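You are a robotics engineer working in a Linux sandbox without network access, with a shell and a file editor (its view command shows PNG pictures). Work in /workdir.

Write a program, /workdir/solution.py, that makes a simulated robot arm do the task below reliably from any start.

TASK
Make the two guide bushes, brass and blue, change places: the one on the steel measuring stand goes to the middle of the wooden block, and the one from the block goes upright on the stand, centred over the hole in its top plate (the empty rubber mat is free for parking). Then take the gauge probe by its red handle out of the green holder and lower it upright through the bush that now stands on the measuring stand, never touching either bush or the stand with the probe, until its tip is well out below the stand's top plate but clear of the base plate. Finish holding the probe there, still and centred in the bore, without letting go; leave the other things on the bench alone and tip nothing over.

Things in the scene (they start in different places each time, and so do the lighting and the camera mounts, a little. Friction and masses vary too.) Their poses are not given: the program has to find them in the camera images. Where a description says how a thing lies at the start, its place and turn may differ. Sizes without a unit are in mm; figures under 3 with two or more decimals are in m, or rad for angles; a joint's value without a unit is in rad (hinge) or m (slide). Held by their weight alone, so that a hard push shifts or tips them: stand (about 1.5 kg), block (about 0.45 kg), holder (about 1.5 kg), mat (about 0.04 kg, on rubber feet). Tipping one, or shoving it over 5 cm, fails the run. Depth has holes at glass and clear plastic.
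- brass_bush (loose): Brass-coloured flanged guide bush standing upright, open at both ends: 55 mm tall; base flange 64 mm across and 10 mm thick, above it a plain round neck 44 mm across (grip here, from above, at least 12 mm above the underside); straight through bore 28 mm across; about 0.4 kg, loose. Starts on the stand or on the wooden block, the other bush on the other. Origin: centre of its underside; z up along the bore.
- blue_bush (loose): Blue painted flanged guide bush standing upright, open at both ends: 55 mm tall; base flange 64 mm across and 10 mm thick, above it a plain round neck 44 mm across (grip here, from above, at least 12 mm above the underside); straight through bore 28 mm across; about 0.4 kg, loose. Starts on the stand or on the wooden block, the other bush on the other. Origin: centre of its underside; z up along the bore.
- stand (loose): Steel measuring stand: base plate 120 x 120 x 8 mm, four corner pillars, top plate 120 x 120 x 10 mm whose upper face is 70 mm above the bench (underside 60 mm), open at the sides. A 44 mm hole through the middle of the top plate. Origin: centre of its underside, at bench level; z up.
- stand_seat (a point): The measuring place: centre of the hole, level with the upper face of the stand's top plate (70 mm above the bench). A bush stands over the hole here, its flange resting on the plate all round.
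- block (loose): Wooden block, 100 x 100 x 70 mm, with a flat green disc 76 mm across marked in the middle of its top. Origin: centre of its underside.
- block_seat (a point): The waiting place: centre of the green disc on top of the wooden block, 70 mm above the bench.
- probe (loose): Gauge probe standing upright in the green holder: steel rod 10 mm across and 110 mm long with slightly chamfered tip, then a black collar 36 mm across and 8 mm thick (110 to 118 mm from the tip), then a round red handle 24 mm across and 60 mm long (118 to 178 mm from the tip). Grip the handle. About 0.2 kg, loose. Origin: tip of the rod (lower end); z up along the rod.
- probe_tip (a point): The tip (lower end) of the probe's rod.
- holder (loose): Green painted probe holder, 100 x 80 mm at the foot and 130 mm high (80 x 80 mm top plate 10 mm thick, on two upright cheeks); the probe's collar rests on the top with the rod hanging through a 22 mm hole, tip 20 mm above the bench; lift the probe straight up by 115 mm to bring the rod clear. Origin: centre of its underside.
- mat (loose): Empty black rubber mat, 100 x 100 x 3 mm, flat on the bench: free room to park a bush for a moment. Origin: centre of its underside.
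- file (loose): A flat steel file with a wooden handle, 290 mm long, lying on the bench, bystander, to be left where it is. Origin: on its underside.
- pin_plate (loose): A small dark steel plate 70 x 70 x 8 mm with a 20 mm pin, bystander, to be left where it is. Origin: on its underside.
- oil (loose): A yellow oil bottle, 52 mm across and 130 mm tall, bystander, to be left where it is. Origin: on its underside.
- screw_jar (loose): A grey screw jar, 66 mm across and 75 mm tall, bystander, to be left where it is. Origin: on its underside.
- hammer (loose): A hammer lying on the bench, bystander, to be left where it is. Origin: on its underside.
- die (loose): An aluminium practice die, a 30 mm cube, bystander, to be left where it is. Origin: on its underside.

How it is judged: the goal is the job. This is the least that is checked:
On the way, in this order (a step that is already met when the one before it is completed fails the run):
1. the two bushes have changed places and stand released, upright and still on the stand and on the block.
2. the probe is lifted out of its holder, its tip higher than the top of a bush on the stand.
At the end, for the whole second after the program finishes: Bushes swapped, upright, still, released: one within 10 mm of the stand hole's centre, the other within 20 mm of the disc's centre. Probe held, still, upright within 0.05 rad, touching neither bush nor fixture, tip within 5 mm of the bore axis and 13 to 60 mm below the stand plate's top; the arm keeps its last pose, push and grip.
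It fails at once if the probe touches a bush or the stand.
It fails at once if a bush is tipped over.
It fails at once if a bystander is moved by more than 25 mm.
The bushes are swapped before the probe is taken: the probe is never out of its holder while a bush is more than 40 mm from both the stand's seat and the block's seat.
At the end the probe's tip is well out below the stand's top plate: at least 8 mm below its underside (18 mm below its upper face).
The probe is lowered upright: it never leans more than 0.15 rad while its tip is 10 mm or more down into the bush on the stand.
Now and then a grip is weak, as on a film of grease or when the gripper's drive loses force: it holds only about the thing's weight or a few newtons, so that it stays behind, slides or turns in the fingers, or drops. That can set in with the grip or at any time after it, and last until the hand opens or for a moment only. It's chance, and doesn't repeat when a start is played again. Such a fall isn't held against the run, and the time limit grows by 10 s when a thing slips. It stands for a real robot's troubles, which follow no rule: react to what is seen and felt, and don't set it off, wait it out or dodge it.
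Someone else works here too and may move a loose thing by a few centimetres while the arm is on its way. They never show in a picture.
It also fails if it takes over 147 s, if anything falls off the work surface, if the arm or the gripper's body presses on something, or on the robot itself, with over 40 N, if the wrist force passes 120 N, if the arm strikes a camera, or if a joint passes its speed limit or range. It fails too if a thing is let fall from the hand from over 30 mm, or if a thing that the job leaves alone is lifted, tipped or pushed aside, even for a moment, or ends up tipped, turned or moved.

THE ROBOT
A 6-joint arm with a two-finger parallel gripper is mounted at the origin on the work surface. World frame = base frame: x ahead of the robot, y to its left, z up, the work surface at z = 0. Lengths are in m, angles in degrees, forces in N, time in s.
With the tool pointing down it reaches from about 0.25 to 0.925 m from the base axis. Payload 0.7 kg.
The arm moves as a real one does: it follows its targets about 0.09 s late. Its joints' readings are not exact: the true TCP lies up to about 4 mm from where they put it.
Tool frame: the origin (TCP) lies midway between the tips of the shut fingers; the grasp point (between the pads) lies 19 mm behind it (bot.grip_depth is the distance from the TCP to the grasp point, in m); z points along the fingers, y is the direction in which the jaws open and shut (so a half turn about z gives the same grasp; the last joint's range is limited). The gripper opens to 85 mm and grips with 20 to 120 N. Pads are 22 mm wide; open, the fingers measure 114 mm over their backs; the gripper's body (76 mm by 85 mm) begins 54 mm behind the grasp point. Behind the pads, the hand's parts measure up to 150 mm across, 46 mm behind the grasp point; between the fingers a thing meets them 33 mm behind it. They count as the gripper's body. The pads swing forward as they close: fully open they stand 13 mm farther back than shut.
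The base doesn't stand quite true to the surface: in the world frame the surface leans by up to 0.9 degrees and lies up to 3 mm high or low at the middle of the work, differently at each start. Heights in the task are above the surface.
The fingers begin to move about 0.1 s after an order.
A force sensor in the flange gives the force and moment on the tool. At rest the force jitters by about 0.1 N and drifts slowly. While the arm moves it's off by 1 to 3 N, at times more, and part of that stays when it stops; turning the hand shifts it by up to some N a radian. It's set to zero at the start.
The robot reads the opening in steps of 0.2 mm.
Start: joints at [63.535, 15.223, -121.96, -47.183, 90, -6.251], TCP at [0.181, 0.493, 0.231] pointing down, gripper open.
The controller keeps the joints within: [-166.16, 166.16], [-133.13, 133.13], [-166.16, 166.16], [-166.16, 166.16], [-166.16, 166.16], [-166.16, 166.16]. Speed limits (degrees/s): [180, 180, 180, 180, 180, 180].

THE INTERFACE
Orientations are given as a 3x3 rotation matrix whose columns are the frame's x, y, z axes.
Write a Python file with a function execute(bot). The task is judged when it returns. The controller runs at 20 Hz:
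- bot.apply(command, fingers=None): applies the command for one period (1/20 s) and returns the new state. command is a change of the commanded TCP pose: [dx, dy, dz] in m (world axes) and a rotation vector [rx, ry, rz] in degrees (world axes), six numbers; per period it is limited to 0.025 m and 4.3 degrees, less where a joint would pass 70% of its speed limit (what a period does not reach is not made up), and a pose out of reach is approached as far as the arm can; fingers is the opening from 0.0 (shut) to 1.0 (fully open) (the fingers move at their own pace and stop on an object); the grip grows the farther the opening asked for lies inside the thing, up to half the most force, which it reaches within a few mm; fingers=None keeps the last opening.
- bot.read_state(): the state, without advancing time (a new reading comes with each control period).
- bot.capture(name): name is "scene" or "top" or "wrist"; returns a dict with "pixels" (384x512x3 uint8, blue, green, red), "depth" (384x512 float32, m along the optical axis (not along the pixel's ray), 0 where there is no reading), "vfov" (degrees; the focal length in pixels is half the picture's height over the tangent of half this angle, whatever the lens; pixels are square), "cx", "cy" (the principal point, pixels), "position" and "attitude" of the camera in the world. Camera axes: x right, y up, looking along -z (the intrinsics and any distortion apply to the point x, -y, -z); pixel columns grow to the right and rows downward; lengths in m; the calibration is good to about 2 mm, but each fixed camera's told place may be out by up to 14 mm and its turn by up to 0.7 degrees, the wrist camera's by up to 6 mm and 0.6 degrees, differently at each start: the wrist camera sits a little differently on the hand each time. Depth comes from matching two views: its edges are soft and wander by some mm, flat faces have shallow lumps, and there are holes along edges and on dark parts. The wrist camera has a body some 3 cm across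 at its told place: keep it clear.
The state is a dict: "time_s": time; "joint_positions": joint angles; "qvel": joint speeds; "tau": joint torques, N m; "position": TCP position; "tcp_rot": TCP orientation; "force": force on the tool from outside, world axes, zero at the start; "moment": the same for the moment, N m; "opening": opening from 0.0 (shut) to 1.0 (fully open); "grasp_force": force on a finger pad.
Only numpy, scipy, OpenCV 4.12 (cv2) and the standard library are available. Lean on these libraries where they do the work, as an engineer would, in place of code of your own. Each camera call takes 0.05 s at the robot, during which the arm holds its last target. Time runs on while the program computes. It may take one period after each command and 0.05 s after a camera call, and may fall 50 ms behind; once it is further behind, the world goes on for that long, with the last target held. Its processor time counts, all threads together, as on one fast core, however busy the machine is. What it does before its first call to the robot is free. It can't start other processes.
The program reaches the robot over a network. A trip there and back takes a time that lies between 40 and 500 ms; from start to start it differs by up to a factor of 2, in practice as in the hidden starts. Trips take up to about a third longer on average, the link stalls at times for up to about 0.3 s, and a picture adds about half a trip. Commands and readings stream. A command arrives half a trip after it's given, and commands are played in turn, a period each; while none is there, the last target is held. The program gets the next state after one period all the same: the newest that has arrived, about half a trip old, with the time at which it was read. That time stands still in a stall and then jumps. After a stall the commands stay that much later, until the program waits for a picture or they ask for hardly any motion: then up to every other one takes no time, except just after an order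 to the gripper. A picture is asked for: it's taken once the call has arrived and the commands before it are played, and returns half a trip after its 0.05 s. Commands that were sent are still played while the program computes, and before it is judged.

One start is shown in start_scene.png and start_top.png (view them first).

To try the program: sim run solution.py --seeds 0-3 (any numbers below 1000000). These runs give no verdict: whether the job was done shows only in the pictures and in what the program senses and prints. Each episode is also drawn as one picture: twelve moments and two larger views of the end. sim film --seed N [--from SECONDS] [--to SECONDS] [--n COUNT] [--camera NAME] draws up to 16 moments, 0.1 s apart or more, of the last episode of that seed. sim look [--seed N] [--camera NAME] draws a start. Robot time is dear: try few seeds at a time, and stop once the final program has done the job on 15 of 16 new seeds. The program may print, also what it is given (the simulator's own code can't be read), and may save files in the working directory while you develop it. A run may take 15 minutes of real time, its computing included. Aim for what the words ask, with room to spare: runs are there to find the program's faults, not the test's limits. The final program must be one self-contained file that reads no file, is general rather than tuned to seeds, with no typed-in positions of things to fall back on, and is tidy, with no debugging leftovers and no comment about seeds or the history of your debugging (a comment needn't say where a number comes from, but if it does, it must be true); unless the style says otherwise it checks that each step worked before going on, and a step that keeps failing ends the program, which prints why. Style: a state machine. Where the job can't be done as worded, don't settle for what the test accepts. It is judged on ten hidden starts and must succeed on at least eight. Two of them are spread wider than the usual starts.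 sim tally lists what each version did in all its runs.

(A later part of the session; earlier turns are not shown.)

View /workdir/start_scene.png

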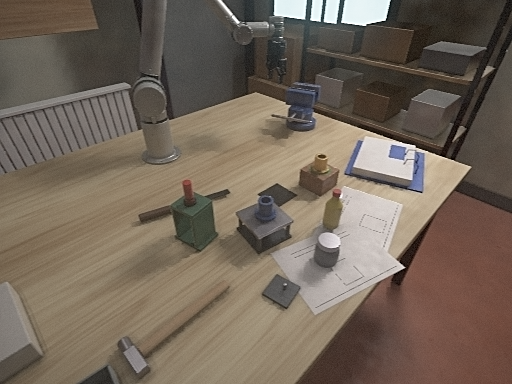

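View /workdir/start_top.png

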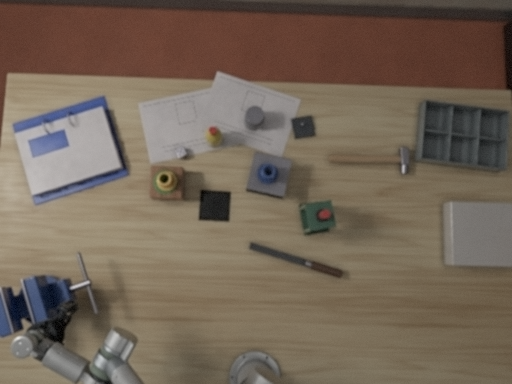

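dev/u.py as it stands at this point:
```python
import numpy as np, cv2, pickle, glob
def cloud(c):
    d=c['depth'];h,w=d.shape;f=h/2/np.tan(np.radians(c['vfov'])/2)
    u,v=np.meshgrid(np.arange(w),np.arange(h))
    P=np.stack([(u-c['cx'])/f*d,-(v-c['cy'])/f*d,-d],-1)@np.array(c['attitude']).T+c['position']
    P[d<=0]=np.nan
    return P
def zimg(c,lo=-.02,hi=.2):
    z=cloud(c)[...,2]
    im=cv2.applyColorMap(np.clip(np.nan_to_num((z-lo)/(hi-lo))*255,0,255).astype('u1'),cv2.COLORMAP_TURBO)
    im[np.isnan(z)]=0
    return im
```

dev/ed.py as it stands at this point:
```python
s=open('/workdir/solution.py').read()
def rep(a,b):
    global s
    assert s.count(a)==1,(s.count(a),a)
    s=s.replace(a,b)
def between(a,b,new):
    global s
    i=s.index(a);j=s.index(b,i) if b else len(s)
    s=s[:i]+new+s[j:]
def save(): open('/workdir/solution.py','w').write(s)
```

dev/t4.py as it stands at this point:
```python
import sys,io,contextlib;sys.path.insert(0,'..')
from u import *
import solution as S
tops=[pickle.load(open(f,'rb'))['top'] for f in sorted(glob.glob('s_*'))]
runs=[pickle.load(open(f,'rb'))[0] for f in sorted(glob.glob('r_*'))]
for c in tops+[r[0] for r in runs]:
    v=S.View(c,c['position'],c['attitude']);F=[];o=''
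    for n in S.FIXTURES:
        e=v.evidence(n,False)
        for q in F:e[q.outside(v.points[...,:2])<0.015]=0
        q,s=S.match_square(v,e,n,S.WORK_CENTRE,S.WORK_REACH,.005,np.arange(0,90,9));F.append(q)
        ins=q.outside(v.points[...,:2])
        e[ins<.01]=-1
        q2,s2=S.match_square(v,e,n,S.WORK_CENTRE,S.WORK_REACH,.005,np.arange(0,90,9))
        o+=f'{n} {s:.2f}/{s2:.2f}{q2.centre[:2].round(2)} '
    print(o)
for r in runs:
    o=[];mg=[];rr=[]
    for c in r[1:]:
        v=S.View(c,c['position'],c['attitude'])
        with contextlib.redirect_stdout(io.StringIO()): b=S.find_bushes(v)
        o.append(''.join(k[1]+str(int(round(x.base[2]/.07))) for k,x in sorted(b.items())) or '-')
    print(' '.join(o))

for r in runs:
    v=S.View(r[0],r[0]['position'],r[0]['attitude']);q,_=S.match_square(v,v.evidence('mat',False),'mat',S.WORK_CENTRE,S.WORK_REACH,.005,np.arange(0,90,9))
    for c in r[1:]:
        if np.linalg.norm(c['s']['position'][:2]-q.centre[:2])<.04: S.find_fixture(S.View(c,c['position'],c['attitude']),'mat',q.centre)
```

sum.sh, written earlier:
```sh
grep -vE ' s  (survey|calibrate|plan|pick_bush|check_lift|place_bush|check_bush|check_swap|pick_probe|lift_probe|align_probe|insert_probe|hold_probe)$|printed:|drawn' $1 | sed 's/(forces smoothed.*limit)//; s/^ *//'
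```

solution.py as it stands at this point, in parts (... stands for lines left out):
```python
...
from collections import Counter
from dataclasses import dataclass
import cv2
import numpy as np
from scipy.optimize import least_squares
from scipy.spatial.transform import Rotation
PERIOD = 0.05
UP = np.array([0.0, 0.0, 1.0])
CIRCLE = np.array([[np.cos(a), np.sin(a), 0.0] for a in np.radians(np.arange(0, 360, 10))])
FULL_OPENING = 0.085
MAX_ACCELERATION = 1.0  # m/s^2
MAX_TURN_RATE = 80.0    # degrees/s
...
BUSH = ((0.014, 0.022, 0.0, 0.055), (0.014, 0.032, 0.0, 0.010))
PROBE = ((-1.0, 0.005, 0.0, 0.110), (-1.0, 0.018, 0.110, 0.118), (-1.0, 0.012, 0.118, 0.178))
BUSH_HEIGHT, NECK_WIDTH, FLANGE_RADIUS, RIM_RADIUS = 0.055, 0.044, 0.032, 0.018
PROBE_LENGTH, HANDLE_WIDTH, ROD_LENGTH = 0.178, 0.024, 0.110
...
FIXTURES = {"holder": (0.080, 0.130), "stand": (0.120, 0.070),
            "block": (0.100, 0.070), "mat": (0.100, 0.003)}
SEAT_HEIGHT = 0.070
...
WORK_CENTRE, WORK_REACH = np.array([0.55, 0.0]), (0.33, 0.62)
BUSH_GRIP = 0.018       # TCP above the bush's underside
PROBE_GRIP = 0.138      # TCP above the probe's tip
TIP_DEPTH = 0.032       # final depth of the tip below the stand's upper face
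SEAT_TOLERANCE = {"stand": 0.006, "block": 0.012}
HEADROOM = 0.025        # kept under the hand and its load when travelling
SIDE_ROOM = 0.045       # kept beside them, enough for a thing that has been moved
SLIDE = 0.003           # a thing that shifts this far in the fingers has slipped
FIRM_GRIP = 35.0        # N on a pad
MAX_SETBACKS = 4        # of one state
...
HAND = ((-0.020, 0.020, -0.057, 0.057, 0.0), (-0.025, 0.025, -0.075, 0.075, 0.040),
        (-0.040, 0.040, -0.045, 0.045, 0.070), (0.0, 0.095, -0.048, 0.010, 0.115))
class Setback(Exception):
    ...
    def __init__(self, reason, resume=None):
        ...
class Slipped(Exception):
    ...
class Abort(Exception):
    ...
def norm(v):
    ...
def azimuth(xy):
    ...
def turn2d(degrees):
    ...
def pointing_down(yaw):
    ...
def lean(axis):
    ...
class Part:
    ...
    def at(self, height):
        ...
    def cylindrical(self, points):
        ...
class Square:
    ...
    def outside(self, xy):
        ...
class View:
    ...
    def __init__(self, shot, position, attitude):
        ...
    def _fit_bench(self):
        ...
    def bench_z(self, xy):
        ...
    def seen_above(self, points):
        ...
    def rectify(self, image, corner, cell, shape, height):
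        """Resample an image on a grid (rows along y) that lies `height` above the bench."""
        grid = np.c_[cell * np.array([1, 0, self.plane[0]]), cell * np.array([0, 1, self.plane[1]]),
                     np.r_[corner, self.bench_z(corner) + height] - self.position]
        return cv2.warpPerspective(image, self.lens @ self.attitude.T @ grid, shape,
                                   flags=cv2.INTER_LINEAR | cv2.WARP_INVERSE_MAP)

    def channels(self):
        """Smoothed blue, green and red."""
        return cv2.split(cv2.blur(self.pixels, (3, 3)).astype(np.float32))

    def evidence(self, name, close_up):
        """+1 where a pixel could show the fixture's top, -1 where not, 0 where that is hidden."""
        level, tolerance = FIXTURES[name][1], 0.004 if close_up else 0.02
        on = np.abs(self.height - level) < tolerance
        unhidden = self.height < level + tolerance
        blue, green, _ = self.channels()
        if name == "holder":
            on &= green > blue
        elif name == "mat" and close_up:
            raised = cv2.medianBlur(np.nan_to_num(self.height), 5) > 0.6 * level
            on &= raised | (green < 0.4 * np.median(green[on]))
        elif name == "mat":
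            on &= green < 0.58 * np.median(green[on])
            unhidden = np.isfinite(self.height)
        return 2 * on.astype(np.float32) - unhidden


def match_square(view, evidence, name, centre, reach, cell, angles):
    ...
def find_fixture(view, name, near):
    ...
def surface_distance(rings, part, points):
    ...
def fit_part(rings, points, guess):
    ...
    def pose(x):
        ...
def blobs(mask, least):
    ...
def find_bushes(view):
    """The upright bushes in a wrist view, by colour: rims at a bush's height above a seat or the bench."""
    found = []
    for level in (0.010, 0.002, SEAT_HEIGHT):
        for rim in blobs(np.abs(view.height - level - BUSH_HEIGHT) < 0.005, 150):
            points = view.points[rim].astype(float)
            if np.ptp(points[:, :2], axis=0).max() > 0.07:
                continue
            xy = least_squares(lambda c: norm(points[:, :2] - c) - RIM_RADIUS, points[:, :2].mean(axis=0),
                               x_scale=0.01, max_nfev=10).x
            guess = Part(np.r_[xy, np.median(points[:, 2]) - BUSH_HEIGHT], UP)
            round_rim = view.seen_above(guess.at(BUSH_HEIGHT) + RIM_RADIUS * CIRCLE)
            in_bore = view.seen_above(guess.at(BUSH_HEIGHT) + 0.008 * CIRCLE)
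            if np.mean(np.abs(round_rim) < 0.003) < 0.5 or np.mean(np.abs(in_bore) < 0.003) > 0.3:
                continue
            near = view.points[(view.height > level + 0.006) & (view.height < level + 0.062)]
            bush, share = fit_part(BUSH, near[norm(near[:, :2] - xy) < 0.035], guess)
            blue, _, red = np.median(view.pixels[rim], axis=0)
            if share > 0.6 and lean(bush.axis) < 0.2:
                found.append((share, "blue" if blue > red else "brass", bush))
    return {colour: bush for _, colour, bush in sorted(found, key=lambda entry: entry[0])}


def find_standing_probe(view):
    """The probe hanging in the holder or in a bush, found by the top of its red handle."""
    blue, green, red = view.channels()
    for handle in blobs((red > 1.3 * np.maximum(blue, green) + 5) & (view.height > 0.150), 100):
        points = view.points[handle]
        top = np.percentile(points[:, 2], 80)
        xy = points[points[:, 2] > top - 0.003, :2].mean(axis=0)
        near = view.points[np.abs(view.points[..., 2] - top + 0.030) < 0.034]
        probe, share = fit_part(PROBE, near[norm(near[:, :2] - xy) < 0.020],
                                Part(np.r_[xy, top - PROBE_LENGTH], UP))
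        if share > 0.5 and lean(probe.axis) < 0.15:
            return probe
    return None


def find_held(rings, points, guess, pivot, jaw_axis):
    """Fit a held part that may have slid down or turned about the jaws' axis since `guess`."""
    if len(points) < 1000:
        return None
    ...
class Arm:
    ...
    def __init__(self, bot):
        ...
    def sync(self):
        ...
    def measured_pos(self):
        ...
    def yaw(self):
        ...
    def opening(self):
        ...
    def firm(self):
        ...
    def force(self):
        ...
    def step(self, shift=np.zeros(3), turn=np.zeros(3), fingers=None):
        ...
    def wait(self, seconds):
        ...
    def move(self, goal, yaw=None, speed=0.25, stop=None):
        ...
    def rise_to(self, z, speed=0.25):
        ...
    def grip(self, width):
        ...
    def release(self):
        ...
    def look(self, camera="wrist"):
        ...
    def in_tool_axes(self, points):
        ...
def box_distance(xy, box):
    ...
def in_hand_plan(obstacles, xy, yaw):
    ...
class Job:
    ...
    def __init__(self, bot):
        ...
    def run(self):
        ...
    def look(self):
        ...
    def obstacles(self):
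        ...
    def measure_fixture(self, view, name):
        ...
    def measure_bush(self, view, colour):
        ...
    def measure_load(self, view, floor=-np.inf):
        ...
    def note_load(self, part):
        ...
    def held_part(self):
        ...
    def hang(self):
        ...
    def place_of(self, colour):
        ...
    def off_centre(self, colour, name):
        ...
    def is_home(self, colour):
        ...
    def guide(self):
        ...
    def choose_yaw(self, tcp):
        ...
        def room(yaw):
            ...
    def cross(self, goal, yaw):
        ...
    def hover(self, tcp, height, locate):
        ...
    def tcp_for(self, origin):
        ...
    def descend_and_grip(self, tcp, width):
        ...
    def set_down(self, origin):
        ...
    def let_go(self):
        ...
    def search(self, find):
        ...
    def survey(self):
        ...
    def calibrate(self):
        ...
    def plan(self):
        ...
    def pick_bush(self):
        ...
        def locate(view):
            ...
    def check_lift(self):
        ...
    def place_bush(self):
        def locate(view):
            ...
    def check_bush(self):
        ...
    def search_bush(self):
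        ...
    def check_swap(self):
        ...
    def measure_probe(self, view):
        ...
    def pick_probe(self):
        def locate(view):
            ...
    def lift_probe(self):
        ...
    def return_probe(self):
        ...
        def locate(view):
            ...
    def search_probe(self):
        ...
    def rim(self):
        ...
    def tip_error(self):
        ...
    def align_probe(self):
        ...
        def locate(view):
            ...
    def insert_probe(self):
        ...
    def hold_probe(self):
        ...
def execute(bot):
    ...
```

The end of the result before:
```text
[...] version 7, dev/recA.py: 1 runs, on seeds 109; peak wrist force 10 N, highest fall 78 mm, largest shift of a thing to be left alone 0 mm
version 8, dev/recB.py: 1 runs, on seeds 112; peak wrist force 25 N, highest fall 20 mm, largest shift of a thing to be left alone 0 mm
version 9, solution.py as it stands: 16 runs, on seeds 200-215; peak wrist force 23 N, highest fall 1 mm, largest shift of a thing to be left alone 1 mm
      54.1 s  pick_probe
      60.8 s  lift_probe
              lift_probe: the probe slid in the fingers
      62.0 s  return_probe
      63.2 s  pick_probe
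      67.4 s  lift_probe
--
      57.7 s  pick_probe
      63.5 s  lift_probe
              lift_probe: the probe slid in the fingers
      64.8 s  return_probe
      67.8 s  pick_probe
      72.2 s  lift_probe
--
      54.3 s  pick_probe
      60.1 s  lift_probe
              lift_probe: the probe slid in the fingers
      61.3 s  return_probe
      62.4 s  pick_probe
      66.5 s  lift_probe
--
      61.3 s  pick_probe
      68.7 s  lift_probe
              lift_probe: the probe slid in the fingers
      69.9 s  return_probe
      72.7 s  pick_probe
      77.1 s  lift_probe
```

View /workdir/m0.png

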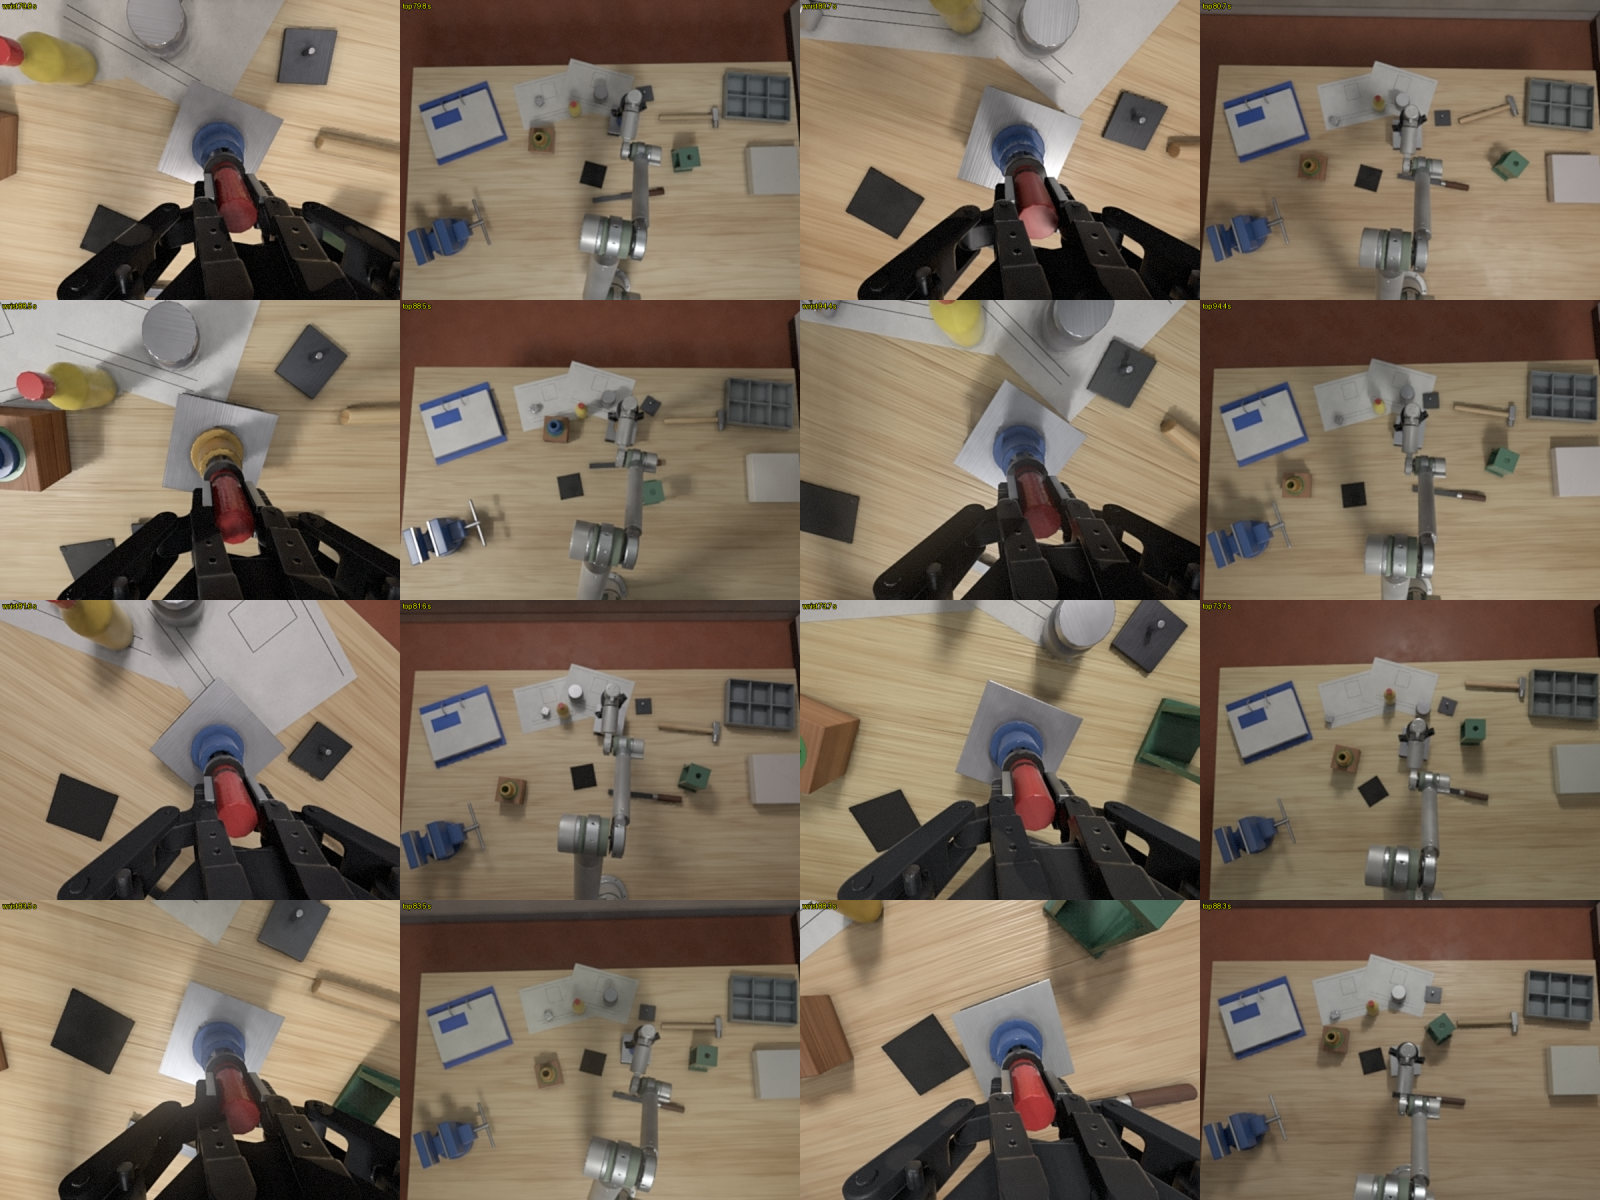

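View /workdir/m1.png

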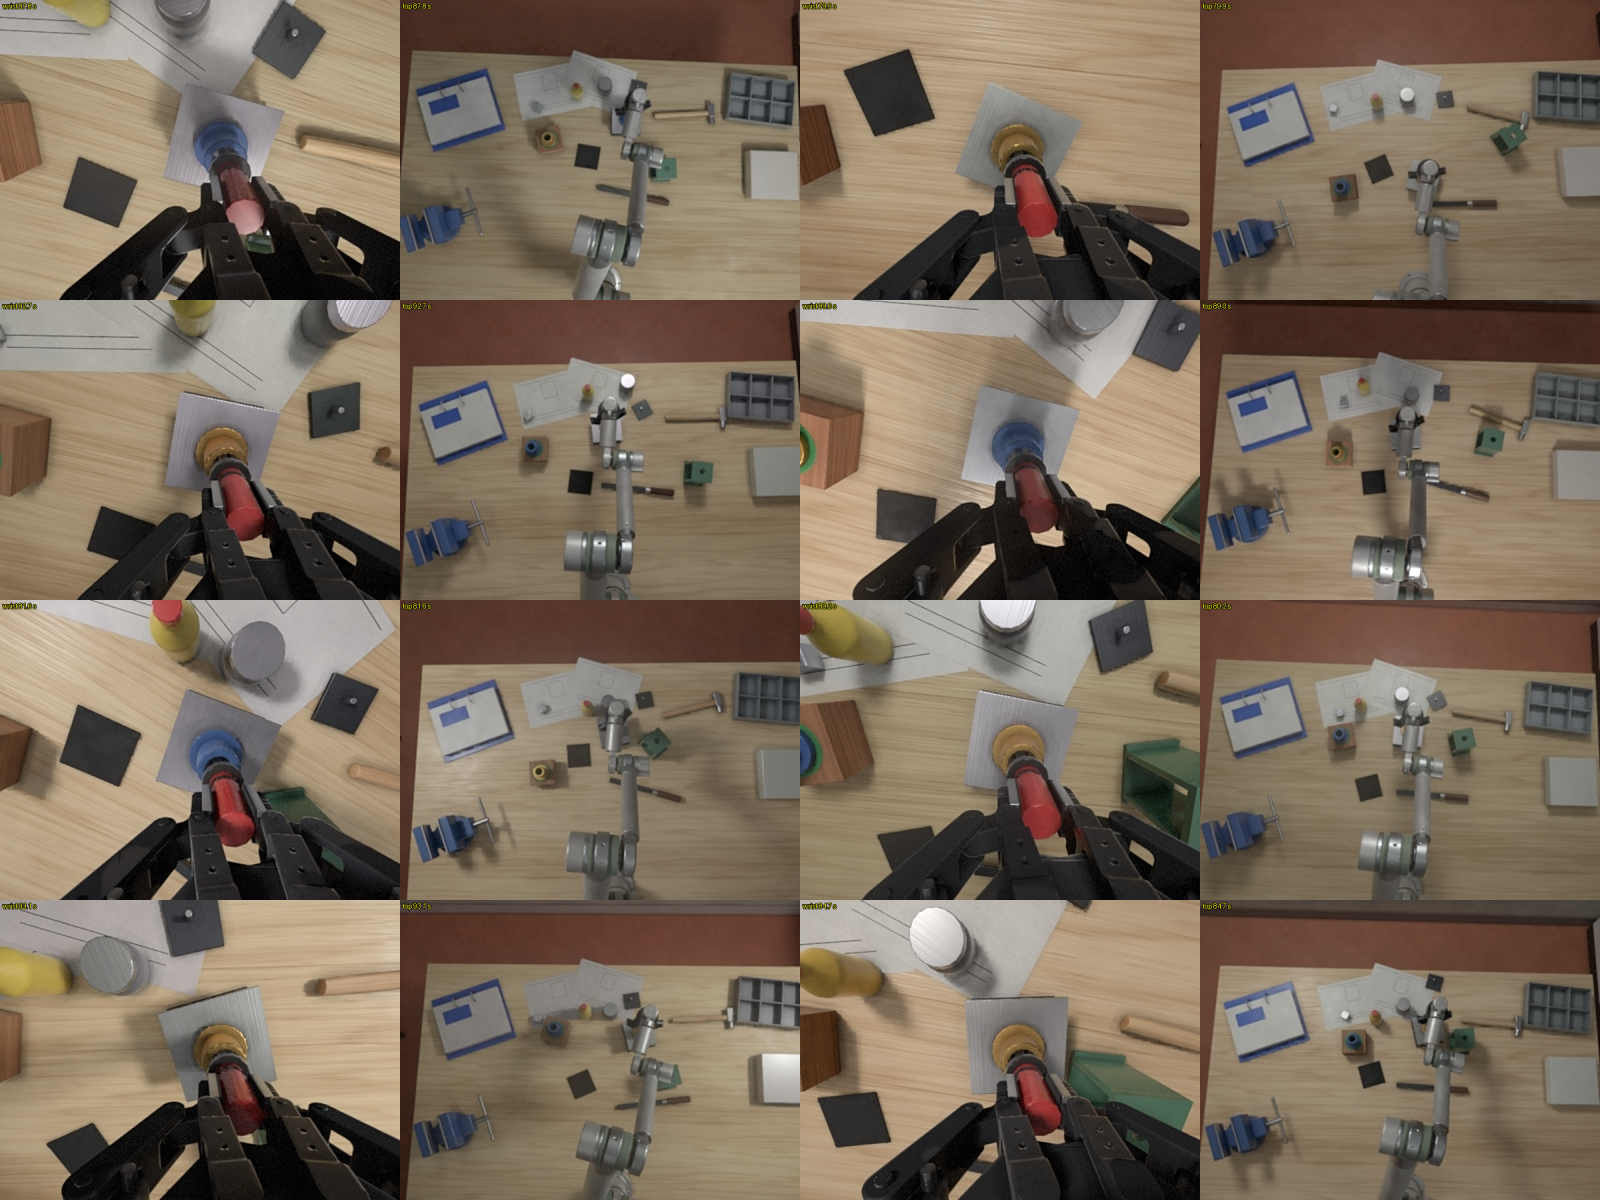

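```bash
cd /workdir/dev; cat > t5.py <<'E'
import sys;sys.path.insert(0,'..')
from u import *
import solution as S
for f in sorted(glob.glob('r_*')):
    for c in pickle.load(open(f,'rb'))[0][1:]:
        if c['s']['opening']<.9: continue
        v=S.View(c,c['position'],c['attitude']);p=S.find_standing_probe(v)
        if p is None or S.norm(p.base[:2]-c['s']['position'][:2])>.07: continue
        m=(S.norm(v.points[...,:2]-p.at(.178)[:2])<.015)&(abs(v.points[...,2]-p.at(.178)[2])<.003)
        col=np.median(v.pixels[m],0);v.pixels=v.pixels.copy();v.pixels[m]=(200,200,230)
        q=S.find_standing_probe(v)
        print(f,col,None if q is None else ((q.at(.138)-p.at(.138))*1e3).round(1))
E
python3 t5.py
```

```text
r_216707576.pkl [ 59.  60. 144.] [ 0.3  0.1 -0.3]
r_217389203.pkl [ 68.   69.  154.5] None
r_217763796.pkl [ 92.  93. 176.] [ 3.7  0.4 -9.1]
r_217785296.pkl [ 51.  52. 144.] [ 0.3 -0.  -0.5]
r_217786806.pkl [ 71.  72. 160.] [ 0.4  0.1 -0.1]
r_217803726.pkl [ 58.  64. 127.] [ 1.5  0.7 -1. ]
r_217803726.pkl [ 56.  62. 121.] [ 2.9  2.8 -1.9]
r_218749913.pkl [ 87.  88. 165.] None
r_218749913.pkl [ 93.  95. 168.] [ 1.4  4.6 -1.5]
r_218749913.pkl [ 94.  95. 168.] [10.9 16.9  0.4]
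r_219206644.pkl [ 54.  56. 152.] [ 0.4  0.1 -0.4]
r_219206644.pkl [ 55.  57. 152.] [ 0.2  0.2 -0.3]
r_219206644.pkl [ 65.  66. 164.] [-0.   0.2 -0.2]
```

```bash
cd /workdir; PYTHONPATH=dev python3 - <<'E'
from ed import *
between('def find_standing_probe','''        near = view.points[np.abs(view.points[..., 2] - top''','''def find_standing_probe(view):
    """The probe hanging in the holder or in a bush, found by the height of its handle's top.

    Colour is not used, because glare can turn the handle's top almost white.
    """
    level = FIXTURES["holder"][1] + PROBE_LENGTH - ROD_LENGTH
    for handle in blobs(np.abs(view.height - level) < 0.010, 150):
        points = view.points[handle]
        top = np.percentile(points[:, 2], 70)
        face = points[np.abs(points[:, 2] - top) < 0.002, :2]
        xy = np.median(face, axis=0)
        if len(face) < 100 or np.mean(norm(face - xy) < 0.015) < 0.8:
            continue
''')
rep('if share > 0.5 and lean(probe.axis)','if share > 0.6 and lean(probe.axis)')
rep('''            near = view.points[(view.height > level + 0.006) & (view.height < level + 0.062)]
            bush, share = fit_part(BUSH, near[norm(near[:, :2] - xy) < 0.035], guess)
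            blue, _, red = np.median(view.pixels[rim], axis=0)
''','''            body = (view.height > level + 0.006) & (view.height < level + 0.062)
            body[body] = norm(view.points[body, :2] - xy) < 0.035
            bush, share = fit_part(BUSH, view.points[body], guess)
            blue, _, red = np.mean(view.pixels[body], axis=0)
''')
between('    def channels(self):','    def evidence','')
rep('''blue, green, _ = self.channels()''','''blue, green, _ = cv2.split(cv2.blur(self.pixels, (3, 3)))''')
save()
E
cd dev; cat > t6.py <<'E'
import sys;sys.path.insert(0,'..')
from u import *
import solution as S, sol_dbg as O, io, contextlib
n=0
for f in sorted(glob.glob('r_*')):
    for i,c in enumerate(pickle.load(open(f,'rb'))[0][1:]):
        v=S.View(c,c['position'],c['attitude'])
        with contextlib.redirect_stdout(io.StringIO()):
            vo=O.View(c,c['position'],c['attitude']);ob=O.find_bushes(vo);op=O.find_standing_probe(vo) if c['s']['opening']>.9 else None
        b=S.find_bushes(v);n+=1
        if set(b)!=set(ob):print('bush diff',f,i,set(b),set(ob))
        if c['s']['opening']>.9:
            p=S.find_standing_probe(v)
            if p or op: print(f,i,round(S.norm((p or op).base[:2]-c['s']['position'][:2]),2),(1e3*(p.at(.138)-op.at(.138))).round(1) if p and op else (bool(p),bool(op)))
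print(n)
E
python3 t6.py; python3 t4.py | head -3
```

```text
r_216707576.pkl 0 0.08 (True, False)
r_216707576.pkl 3 0.05 (True, False)
r_216707576.pkl 7 0.05 (True, False)
r_216707576.pkl 8 0.06 (True, False)
r_216707576.pkl 12 0.06 (True, False)
r_216707576.pkl 17 0.05 (True, False)
r_216707576.pkl 18 0.01 [ 0.   0.1 -0. ]
r_217389203.pkl 2 0.06 (True, False)
r_217389203.pkl 3 0.06 (True, False)
r_217389203.pkl 11 0.05 (True, False)
r_217389203.pkl 12 0.06 (True, False)
r_217389203.pkl 18 0.06 (True, False)
r_217389203.pkl 20 0.01 [-0.   0.   0.1]
r_217763796.pkl 3 0.06 (True, False)
r_217763796.pkl 8 0.05 (True, False)
r_217763796.pkl 11 0.05 (True, False)
r_217763796.pkl 12 0.05 (True, False)
r_217763796.pkl 16 0.05 (True, False)
r_217763796.pkl 18 0.01 [ 0. -0.  0.]
r_217785296.pkl 3 0.05 (True, False)
r_217785296.pkl 8 0.05 (True, False)
r_217785296.pkl 9 0.06 (True, False)
r_217785296.pkl 12 0.06 (True, False)
r_217785296.pkl 13 0.06 (True, False)
r_217785296.pkl 19 0.01 [-0. -0. -0.]
r_217786806.pkl 0 0.06 (True, False)
r_217786806.pkl 3 0.05 (True, False)
r_217786806.pkl 4 0.06 (True, False)
r_217786806.pkl 9 0.05 (True, False)
r_217786806.pkl 10 0.05 (True, False)
r_217786806.pkl 13 0.06 (True, False)
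r_217786806.pkl 14 0.05 (True, False)
r_217786806.pkl 18 0.05 (True, False)
r_217786806.pkl 20 0.01 [-0.  0.  0.]
r_217803726.pkl 1 0.07 (True, False)
r_217803726.pkl 2 0.07 (True, False)
r_217803726.pkl 3 0.06 (True, False)
r_217803726.pkl 8 0.04 (True, False)
r_217803726.pkl 9 0.04 (True, False)
r_217803726.pkl 10 0.06 (True, False)
r_217803726.pkl 11 0.06 (True, False)
r_217803726.pkl 14 0.05 (True, False)
r_217803726.pkl 15 0.06 (True, False)
r_217803726.pkl 19 0.06 (True, False)
r_217803726.pkl 21 0.01 [-0.  0.  0.]
r_217803726.pkl 22 0.01 [ 0. -0.  0.]
r_218749913.pkl 3 0.06 (True, False)
r_218749913.pkl 9 0.07 (True, False)
r_218749913.pkl 24 0.02 [ 0. -0.  0.]
r_218749913.pkl 25 0.01 [ 0.  0. -0.]
r_218749913.pkl 29 0.01 [ 0.1 -0.2  0. ]
r_219206644.pkl 3 0.06 (True, False)
r_219206644.pkl 4 0.06 (True, False)
r_219206644.pkl 6 0.06 (True, False)
r_219206644.pkl 7 0.06 (True, False)
r_219206644.pkl 12 0.03 (True, False)
r_219206644.pkl 13 0.04 (True, False)
r_219206644.pkl 16 0.03 (True, False)
r_219206644.pkl 17 0.02 (True, False)
r_219206644.pkl 21 0.06 (True, False)
r_219206644.pkl 23 0.03 [ 0.  -0.  -0.1]
r_219206644.pkl 24 0.0 [-0.  0. -0.]
r_219206644.pkl 32 0.01 [-0.  0.  0.]
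240
holder 0.55/0.21[0.22 0.55] stand 0.72/0.35[ 0.42 -0.21] block 0.77/0.34[0.74 0.05] mat 0.84/0.37[ 0.27 -0.32] 
holder 0.53/0.18[0.3  0.53] stand 0.61/0.37[ 0.48 -0.62] block 0.83/0.39[ 0.49 -0.62] mat 0.82/0.49[ 0.73 -0.54] 
holder 0.64/0.18[0.22 0.54] stand 0.69/0.31[0.5 0.2] block 0.75/0.33[0.76 0.  ] mat 0.79/0.44[ 0.81 -0.09]
```

```bash
cd /workdir; PYTHONPATH=dev python3 - <<'E'
from ed import *
rep('''        if len(face) < 100 or np.mean(norm(face - xy) < 0.015) < 0.8:
            continue
''','''        on_top = view.seen_above(np.r_[xy, top] + 0.007 * CIRCLE)
        if np.mean(np.abs(on_top) < 0.002) < 0.7 or np.mean(norm(face - xy) < 0.015) < 0.8:
            continue
''')
rep('''        top = np.percentile(points[:, 2], 70)
''','''        top = np.percentile(points[:, 2], 70, method="nearest")
''')
save()
E
cd dev; python3 t6.py; python3 t5.py | awk '{$1="";print}' | cut -d']' -f2 | xargs
```

```text
r_216707576.pkl 18 0.01 [ 0.   0.1 -0. ]
r_217389203.pkl 20 0.01 [-0.   0.   0.1]
r_217763796.pkl 18 0.01 [ 0. -0.  0.]
r_217785296.pkl 19 0.01 [-0. -0. -0.]
r_217786806.pkl 20 0.01 [-0.  0.  0.]
r_217803726.pkl 21 0.01 [-0.  0.  0.]
r_217803726.pkl 22 0.01 [ 0. -0.  0.]
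r_218749913.pkl 24 0.02 [ 0. -0.  0.]
r_218749913.pkl 25 0.01 [ 0.  0. -0.]
r_218749913.pkl 29 0.01 [ 0.1 -0.2  0. ]
r_219206644.pkl 23 0.03 [ 0.  -0.  -0.1]
r_219206644.pkl 24 0.0 [-0.  0. -0.]
r_219206644.pkl 32 0.01 [-0.  0.  0.]
240
[0. 0. 0. [0. 0. 0. [0. 0. 0. [0. 0. 0. [0. 0. 0. [0. 0. 0. [0. 0. 0. [0. 0. 0. [0. 0. 0. [0. 0. 0. [0. 0. 0. [0. 0. 0. [0. 0. 0.
```

```bash
cd /workdir; sim run solution.py --seeds 300-305 > dev/g1.txt; sh dev/sum.sh dev/g1.txt
```

```text
seed 300: ran (78.03 s, 2.12 s of it while the program computed)
peaks : {'wrist_N': 16.06, 'joint_speed': 0.42}
brass bush on the mat, 1.9 mm off centre
blue bush on the block, 0.8 mm off centre
brass bush on the stand, 0.7 mm off centre
tip 0.6 mm off the axis, 31.9 mm deep, leaning 0.006 rad
tip 1.0 mm off the axis, 31.9 mm deep, leaning 0.011 rad
Done: bushes swapped, probe held in the bore.
seed 301: ran (81.3 s, 1.97 s of it while the program computed)
peaks : {'wrist_N': 13.0, 'joint_speed': 0.43}
the mat is 22 mm from where it was expected
brass bush on the mat, 1.6 mm off centre
the stand is 21 mm from where it was expected
blue bush on the block, 1.2 mm off centre
brass bush on the stand, 0.1 mm off centre
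tip 0.4 mm off the axis, 32.0 mm deep, leaning 0.003 rad
tip 0.6 mm off the axis, 32.0 mm deep, leaning 0.007 rad
Done: bushes swapped, probe held in the bore.
seed 302: ran (87.15 s, 2.26 s of it while the program computed)
peaks : {'wrist_N': 16.83, 'joint_speed': 0.43}
the mat is 21 mm from where it was expected
brass bush on the mat, 1.2 mm off centre
blue bush on the block, 1.3 mm off centre
brass bush on the stand, 0.8 mm off centre
tip 0.3 mm off the axis, 32.0 mm deep, leaning 0.006 rad
tip 0.5 mm off the axis, 32.0 mm deep, leaning 0.005 rad
Done: bushes swapped, probe held in the bore.
seed 303: ran (82.53 s, 1.65 s of it while the program computed)
peaks : {'wrist_N': 28.8, 'joint_speed': 0.43}
blue bush on the mat, 0.6 mm off centre
brass bush on the block, 1.0 mm off centre
blue bush on the stand, 0.8 mm off centre
tip 0.7 mm off the axis, 32.0 mm deep, leaning 0.009 rad
tip 0.7 mm off the axis, 31.9 mm deep, leaning 0.005 rad
Done: bushes swapped, probe held in the bore.
seed 304: ran (79.48 s, 1.98 s of it while the program computed)
peaks : {'wrist_N': 7.51, 'joint_speed': 0.42}
brass bush on the mat, 1.0 mm off centre
blue bush on the block, 1.2 mm off centre
brass bush on the stand, 1.4 mm off centre
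tip 1.5 mm off the axis, 32.0 mm deep, leaning 0.010 rad
tip 1.9 mm off the axis, 32.1 mm deep, leaning 0.011 rad
Done: bushes swapped, probe held in the bore.
seed 305: ran (88.04 s, 1.48 s of it while the program computed)
peaks : {'wrist_N': 20.77, 'joint_speed': 0.42}
brass bush on the mat, 1.9 mm off centre
blue bush on the block, 0.9 mm off centre
brass bush on the stand, 1.3 mm off centre
tip 1.6 mm off the axis, 31.9 mm deep, leaning 0.014 rad
tip 1.0 mm off the axis, 31.9 mm deep, leaning 0.013 rad
Done: bushes swapped, probe held in the bore.
6 run
```

```bash
cd /workdir; sim run solution.py --seeds 306-310 > dev/g2.txt; sh dev/sum.sh dev/g2.txt
```

```text
seed 306: ran (77.9 s, 2.07 s of it while the program computed)
peaks : {'wrist_N': 14.3, 'joint_speed': 0.43}
brass bush on the mat, 0.9 mm off centre
blue bush on the block, 0.5 mm off centre
brass bush on the stand, 1.5 mm off centre
tip 0.8 mm off the axis, 32.0 mm deep, leaning 0.001 rad
tip 2.1 mm off the axis, 32.0 mm deep, leaning 0.009 rad
Done: bushes swapped, probe held in the bore.
seed 307: ran (88.9 s, 2.45 s of it while the program computed)
peaks : {'wrist_N': 15.43, 'joint_speed': 0.42}
brass bush on the mat, 1.0 mm off centre
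blue bush on the block, 0.1 mm off centre
pick_bush: the grip is not firm
brass bush on the stand, 1.4 mm off centre
tip 0.6 mm off the axis, 32.1 mm deep, leaning 0.008 rad
tip 0.9 mm off the axis, 32.1 mm deep, leaning 0.007 rad
Done: bushes swapped, probe held in the bore.
seed 308: ran (75.22 s, 2.05 s of it while the program computed)
peaks : {'wrist_N': 8.79, 'joint_speed': 0.43}
brass bush on the mat, 0.8 mm off centre
blue bush on the block, 0.3 mm off centre
brass bush on the stand, 0.5 mm off centre
tip 1.0 mm off the axis, 32.0 mm deep, leaning 0.002 rad
tip 1.4 mm off the axis, 32.0 mm deep, leaning 0.005 rad
Done: bushes swapped, probe held in the bore.
seed 309: ran (87.54 s, 2.08 s of it while the program computed)
peaks : {'wrist_N': 16.0, 'joint_speed': 0.44}
the mat is 28 mm from where it was expected
brass bush on the mat, 1.9 mm off centre
the stand is 27 mm from where it was expected
blue bush on the block, 1.0 mm off centre
brass bush on the stand, 1.7 mm off centre
the holder is 25 mm from where it was expected
tip 0.5 mm off the axis, 32.0 mm deep, leaning 0.006 rad
tip 0.7 mm off the axis, 31.9 mm deep, leaning 0.005 rad
Done: bushes swapped, probe held in the bore.
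seed 310: ran (80.83 s, 2.62 s of it while the program computed)
peaks : {'wrist_N': 20.92, 'joint_speed': 0.43}
blue bush on the mat, 1.5 mm off centre
brass bush on the block, 0.7 mm off centre
blue bush on the stand, 1.0 mm off centre
tip 0.3 mm off the axis, 31.9 mm deep, leaning 0.008 rad
tip 1.3 mm off the axis, 32.0 mm deep, leaning 0.008 rad
Done: bushes swapped, probe held in the bore.
5 run
```

```bash
cd /workdir; sim run solution.py --seeds 311-315 > dev/g3.txt; sh dev/sum.sh dev/g3.txt; python3 -c "
import cv2,numpy as np,glob
im=[cv2.resize(cv2.imread(glob.glob(f'pics/film_*_{s}.png')[0])[675:],(600,225),interpolation=cv2.INTER_AREA) for s in range(300,316)]+[np.zeros((225,600,3),'u1')]*2
cv2.imwrite('m.png',np.vstack([np.hstack(im[i:i+3]) for i in range(0,18,3)]))"; sim tally | tail -2; grep -nE 'DBG|seed|open\(' solution.py; rm -f m0.png m1.png m2.png z0.png
```

View /workdir/m.png

```text
seed 311: ran (79.74 s, 2.11 s of it while the program computed)
peaks : {'wrist_N': 21.8, 'joint_speed': 0.43}
brass bush on the mat, 0.8 mm off centre
blue bush on the block, 0.2 mm off centre
brass bush on the stand, 0.6 mm off centre
tip 0.4 mm off the axis, 32.0 mm deep, leaning 0.009 rad
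tip 1.2 mm off the axis, 32.0 mm deep, leaning 0.013 rad
Done: bushes swapped, probe held in the bore.
seed 312: ran (78.86 s, 1.97 s of it while the program computed)
peaks : {'wrist_N': 7.38, 'joint_speed': 0.42}
blue bush on the mat, 1.2 mm off centre
brass bush on the block, 0.9 mm off centre
blue bush on the stand, 1.4 mm off centre
the holder is 22 mm from where it was expected
tip 0.7 mm off the axis, 31.9 mm deep, leaning 0.002 rad
tip 2.2 mm off the axis, 32.0 mm deep, leaning 0.011 rad
Done: bushes swapped, probe held in the bore.
seed 313: ran (81.67 s, 2.02 s of it while the program computed)
peaks : {'wrist_N': 19.3, 'joint_speed': 0.42}
brass bush on the mat, 1.3 mm off centre
blue bush on the block, 0.3 mm off centre
brass bush on the stand, 1.7 mm off centre
tip 1.0 mm off the axis, 32.0 mm deep, leaning 0.005 rad
tip 1.7 mm off the axis, 32.0 mm deep, leaning 0.006 rad
Done: bushes swapped, probe held in the bore.
seed 314: ran (78.22 s, 2.11 s of it while the program computed)
peaks : {'wrist_N': 24.96, 'joint_speed': 0.43}
brass bush on the mat, 1.6 mm off centre
blue bush on the block, 0.7 mm off centre
brass bush on the stand, 0.8 mm off centre
tip 1.4 mm off the axis, 32.0 mm deep, leaning 0.002 rad
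tip 0.8 mm off the axis, 32.0 mm deep, leaning 0.008 rad
Done: bushes swapped, probe held in the bore.
seed 315: ran (82.81 s, 2.11 s of it while the program computed)
peaks : {'wrist_N': 15.79, 'joint_speed': 0.43}
brass bush on the mat, 1.7 mm off centre
blue bush on the block, 1.4 mm off centre
brass bush on the stand, 1.2 mm off centre
the holder is 20 mm from where it was expected
tip 0.5 mm off the axis, 32.0 mm deep, leaning 0.006 rad
tip 0.5 mm off the axis, 32.0 mm deep, leaning 0.006 rad
Done: bushes swapped, probe held in the bore.
5 run
version 9, solution.py: 16 runs, on seeds 200-215; peak wrist force 23 N, highest fall 1 mm, largest shift of a thing to be left alone 1 mm
version 10, solution.py as it stands: 16 runs, on seeds 300-315; peak wrist force 29 N, highest fall 1 mm, largest shift of a thing to be left alone 1 mm
```

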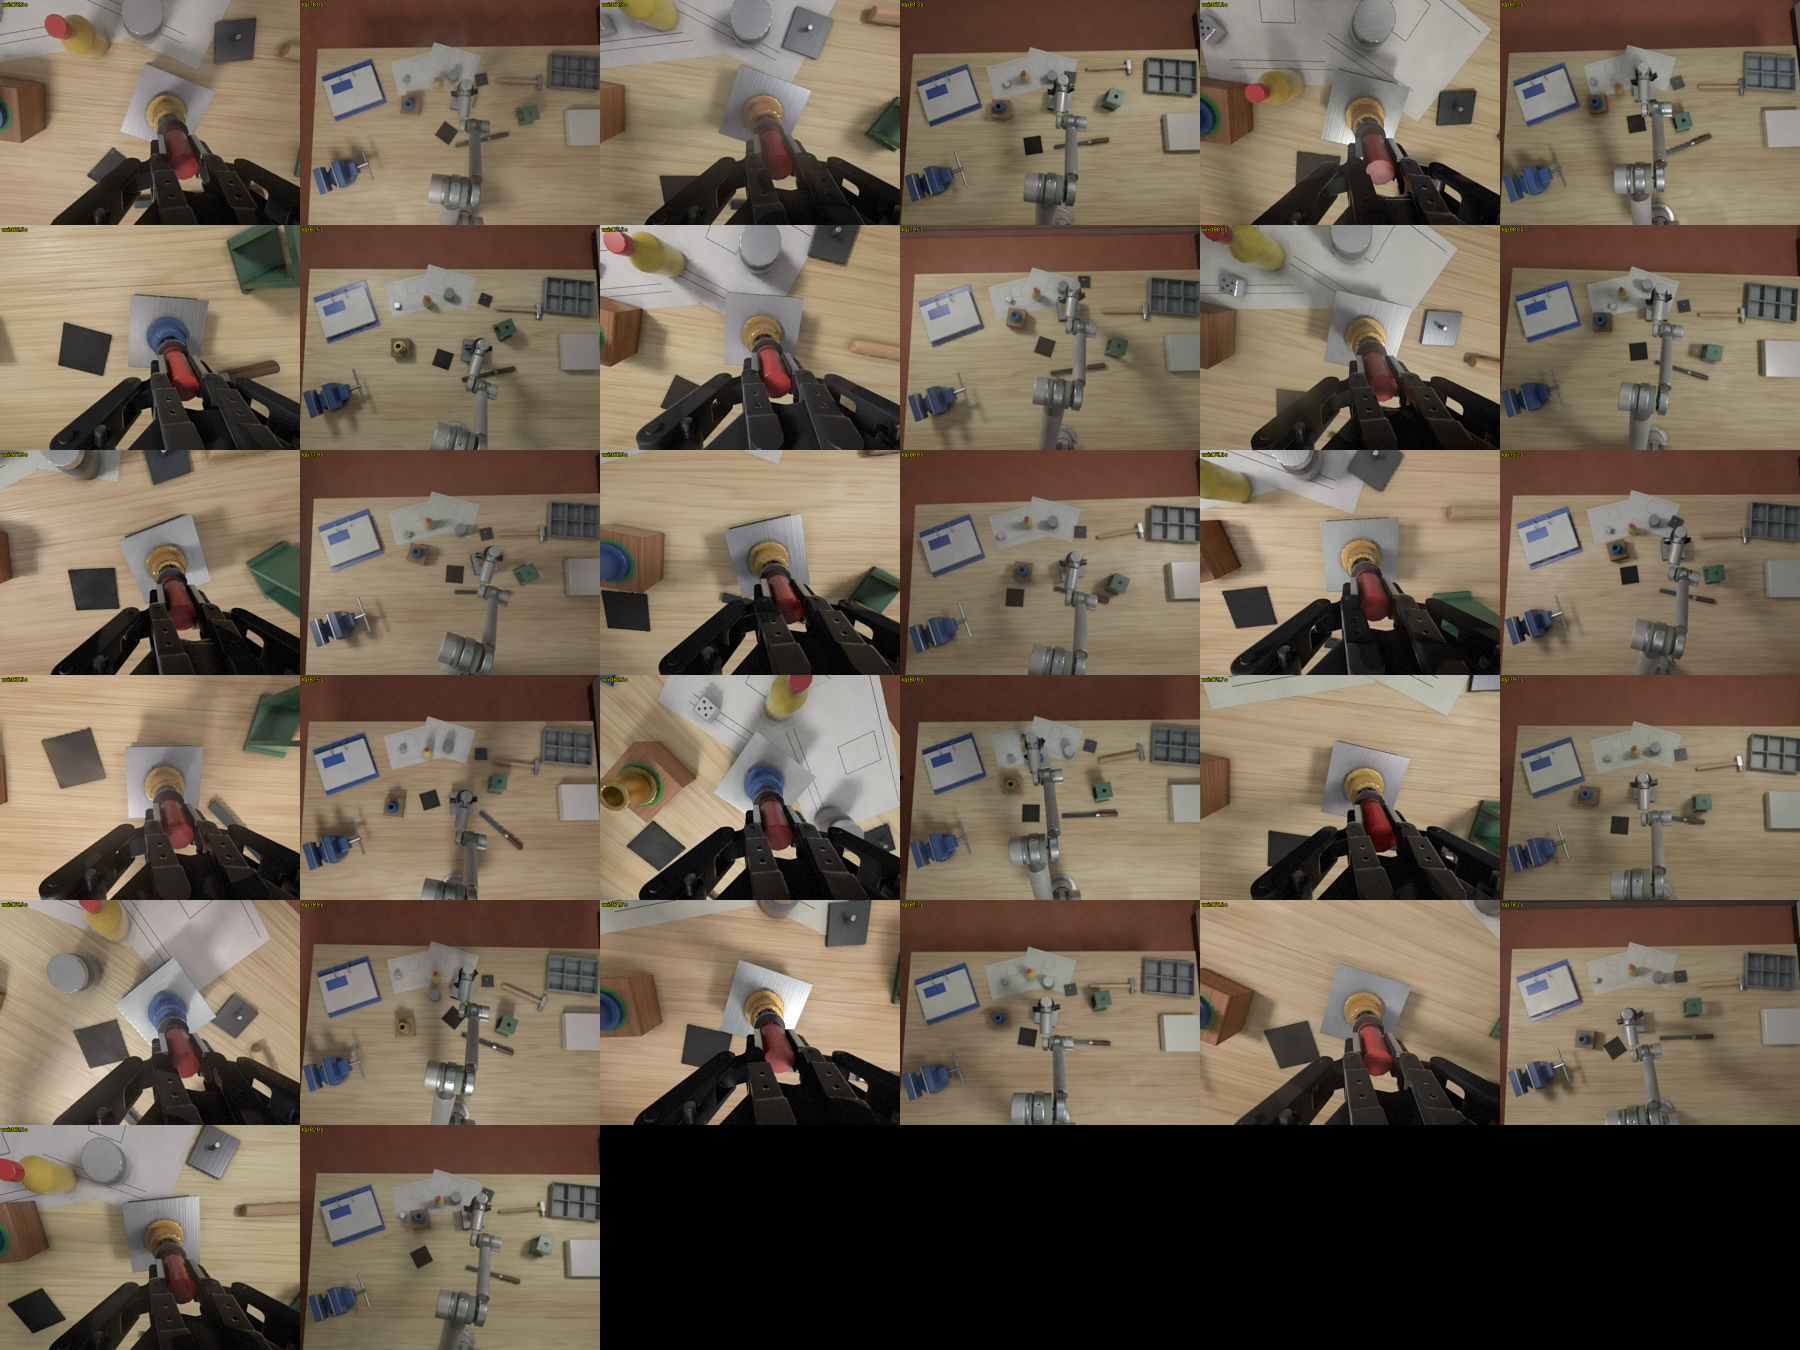

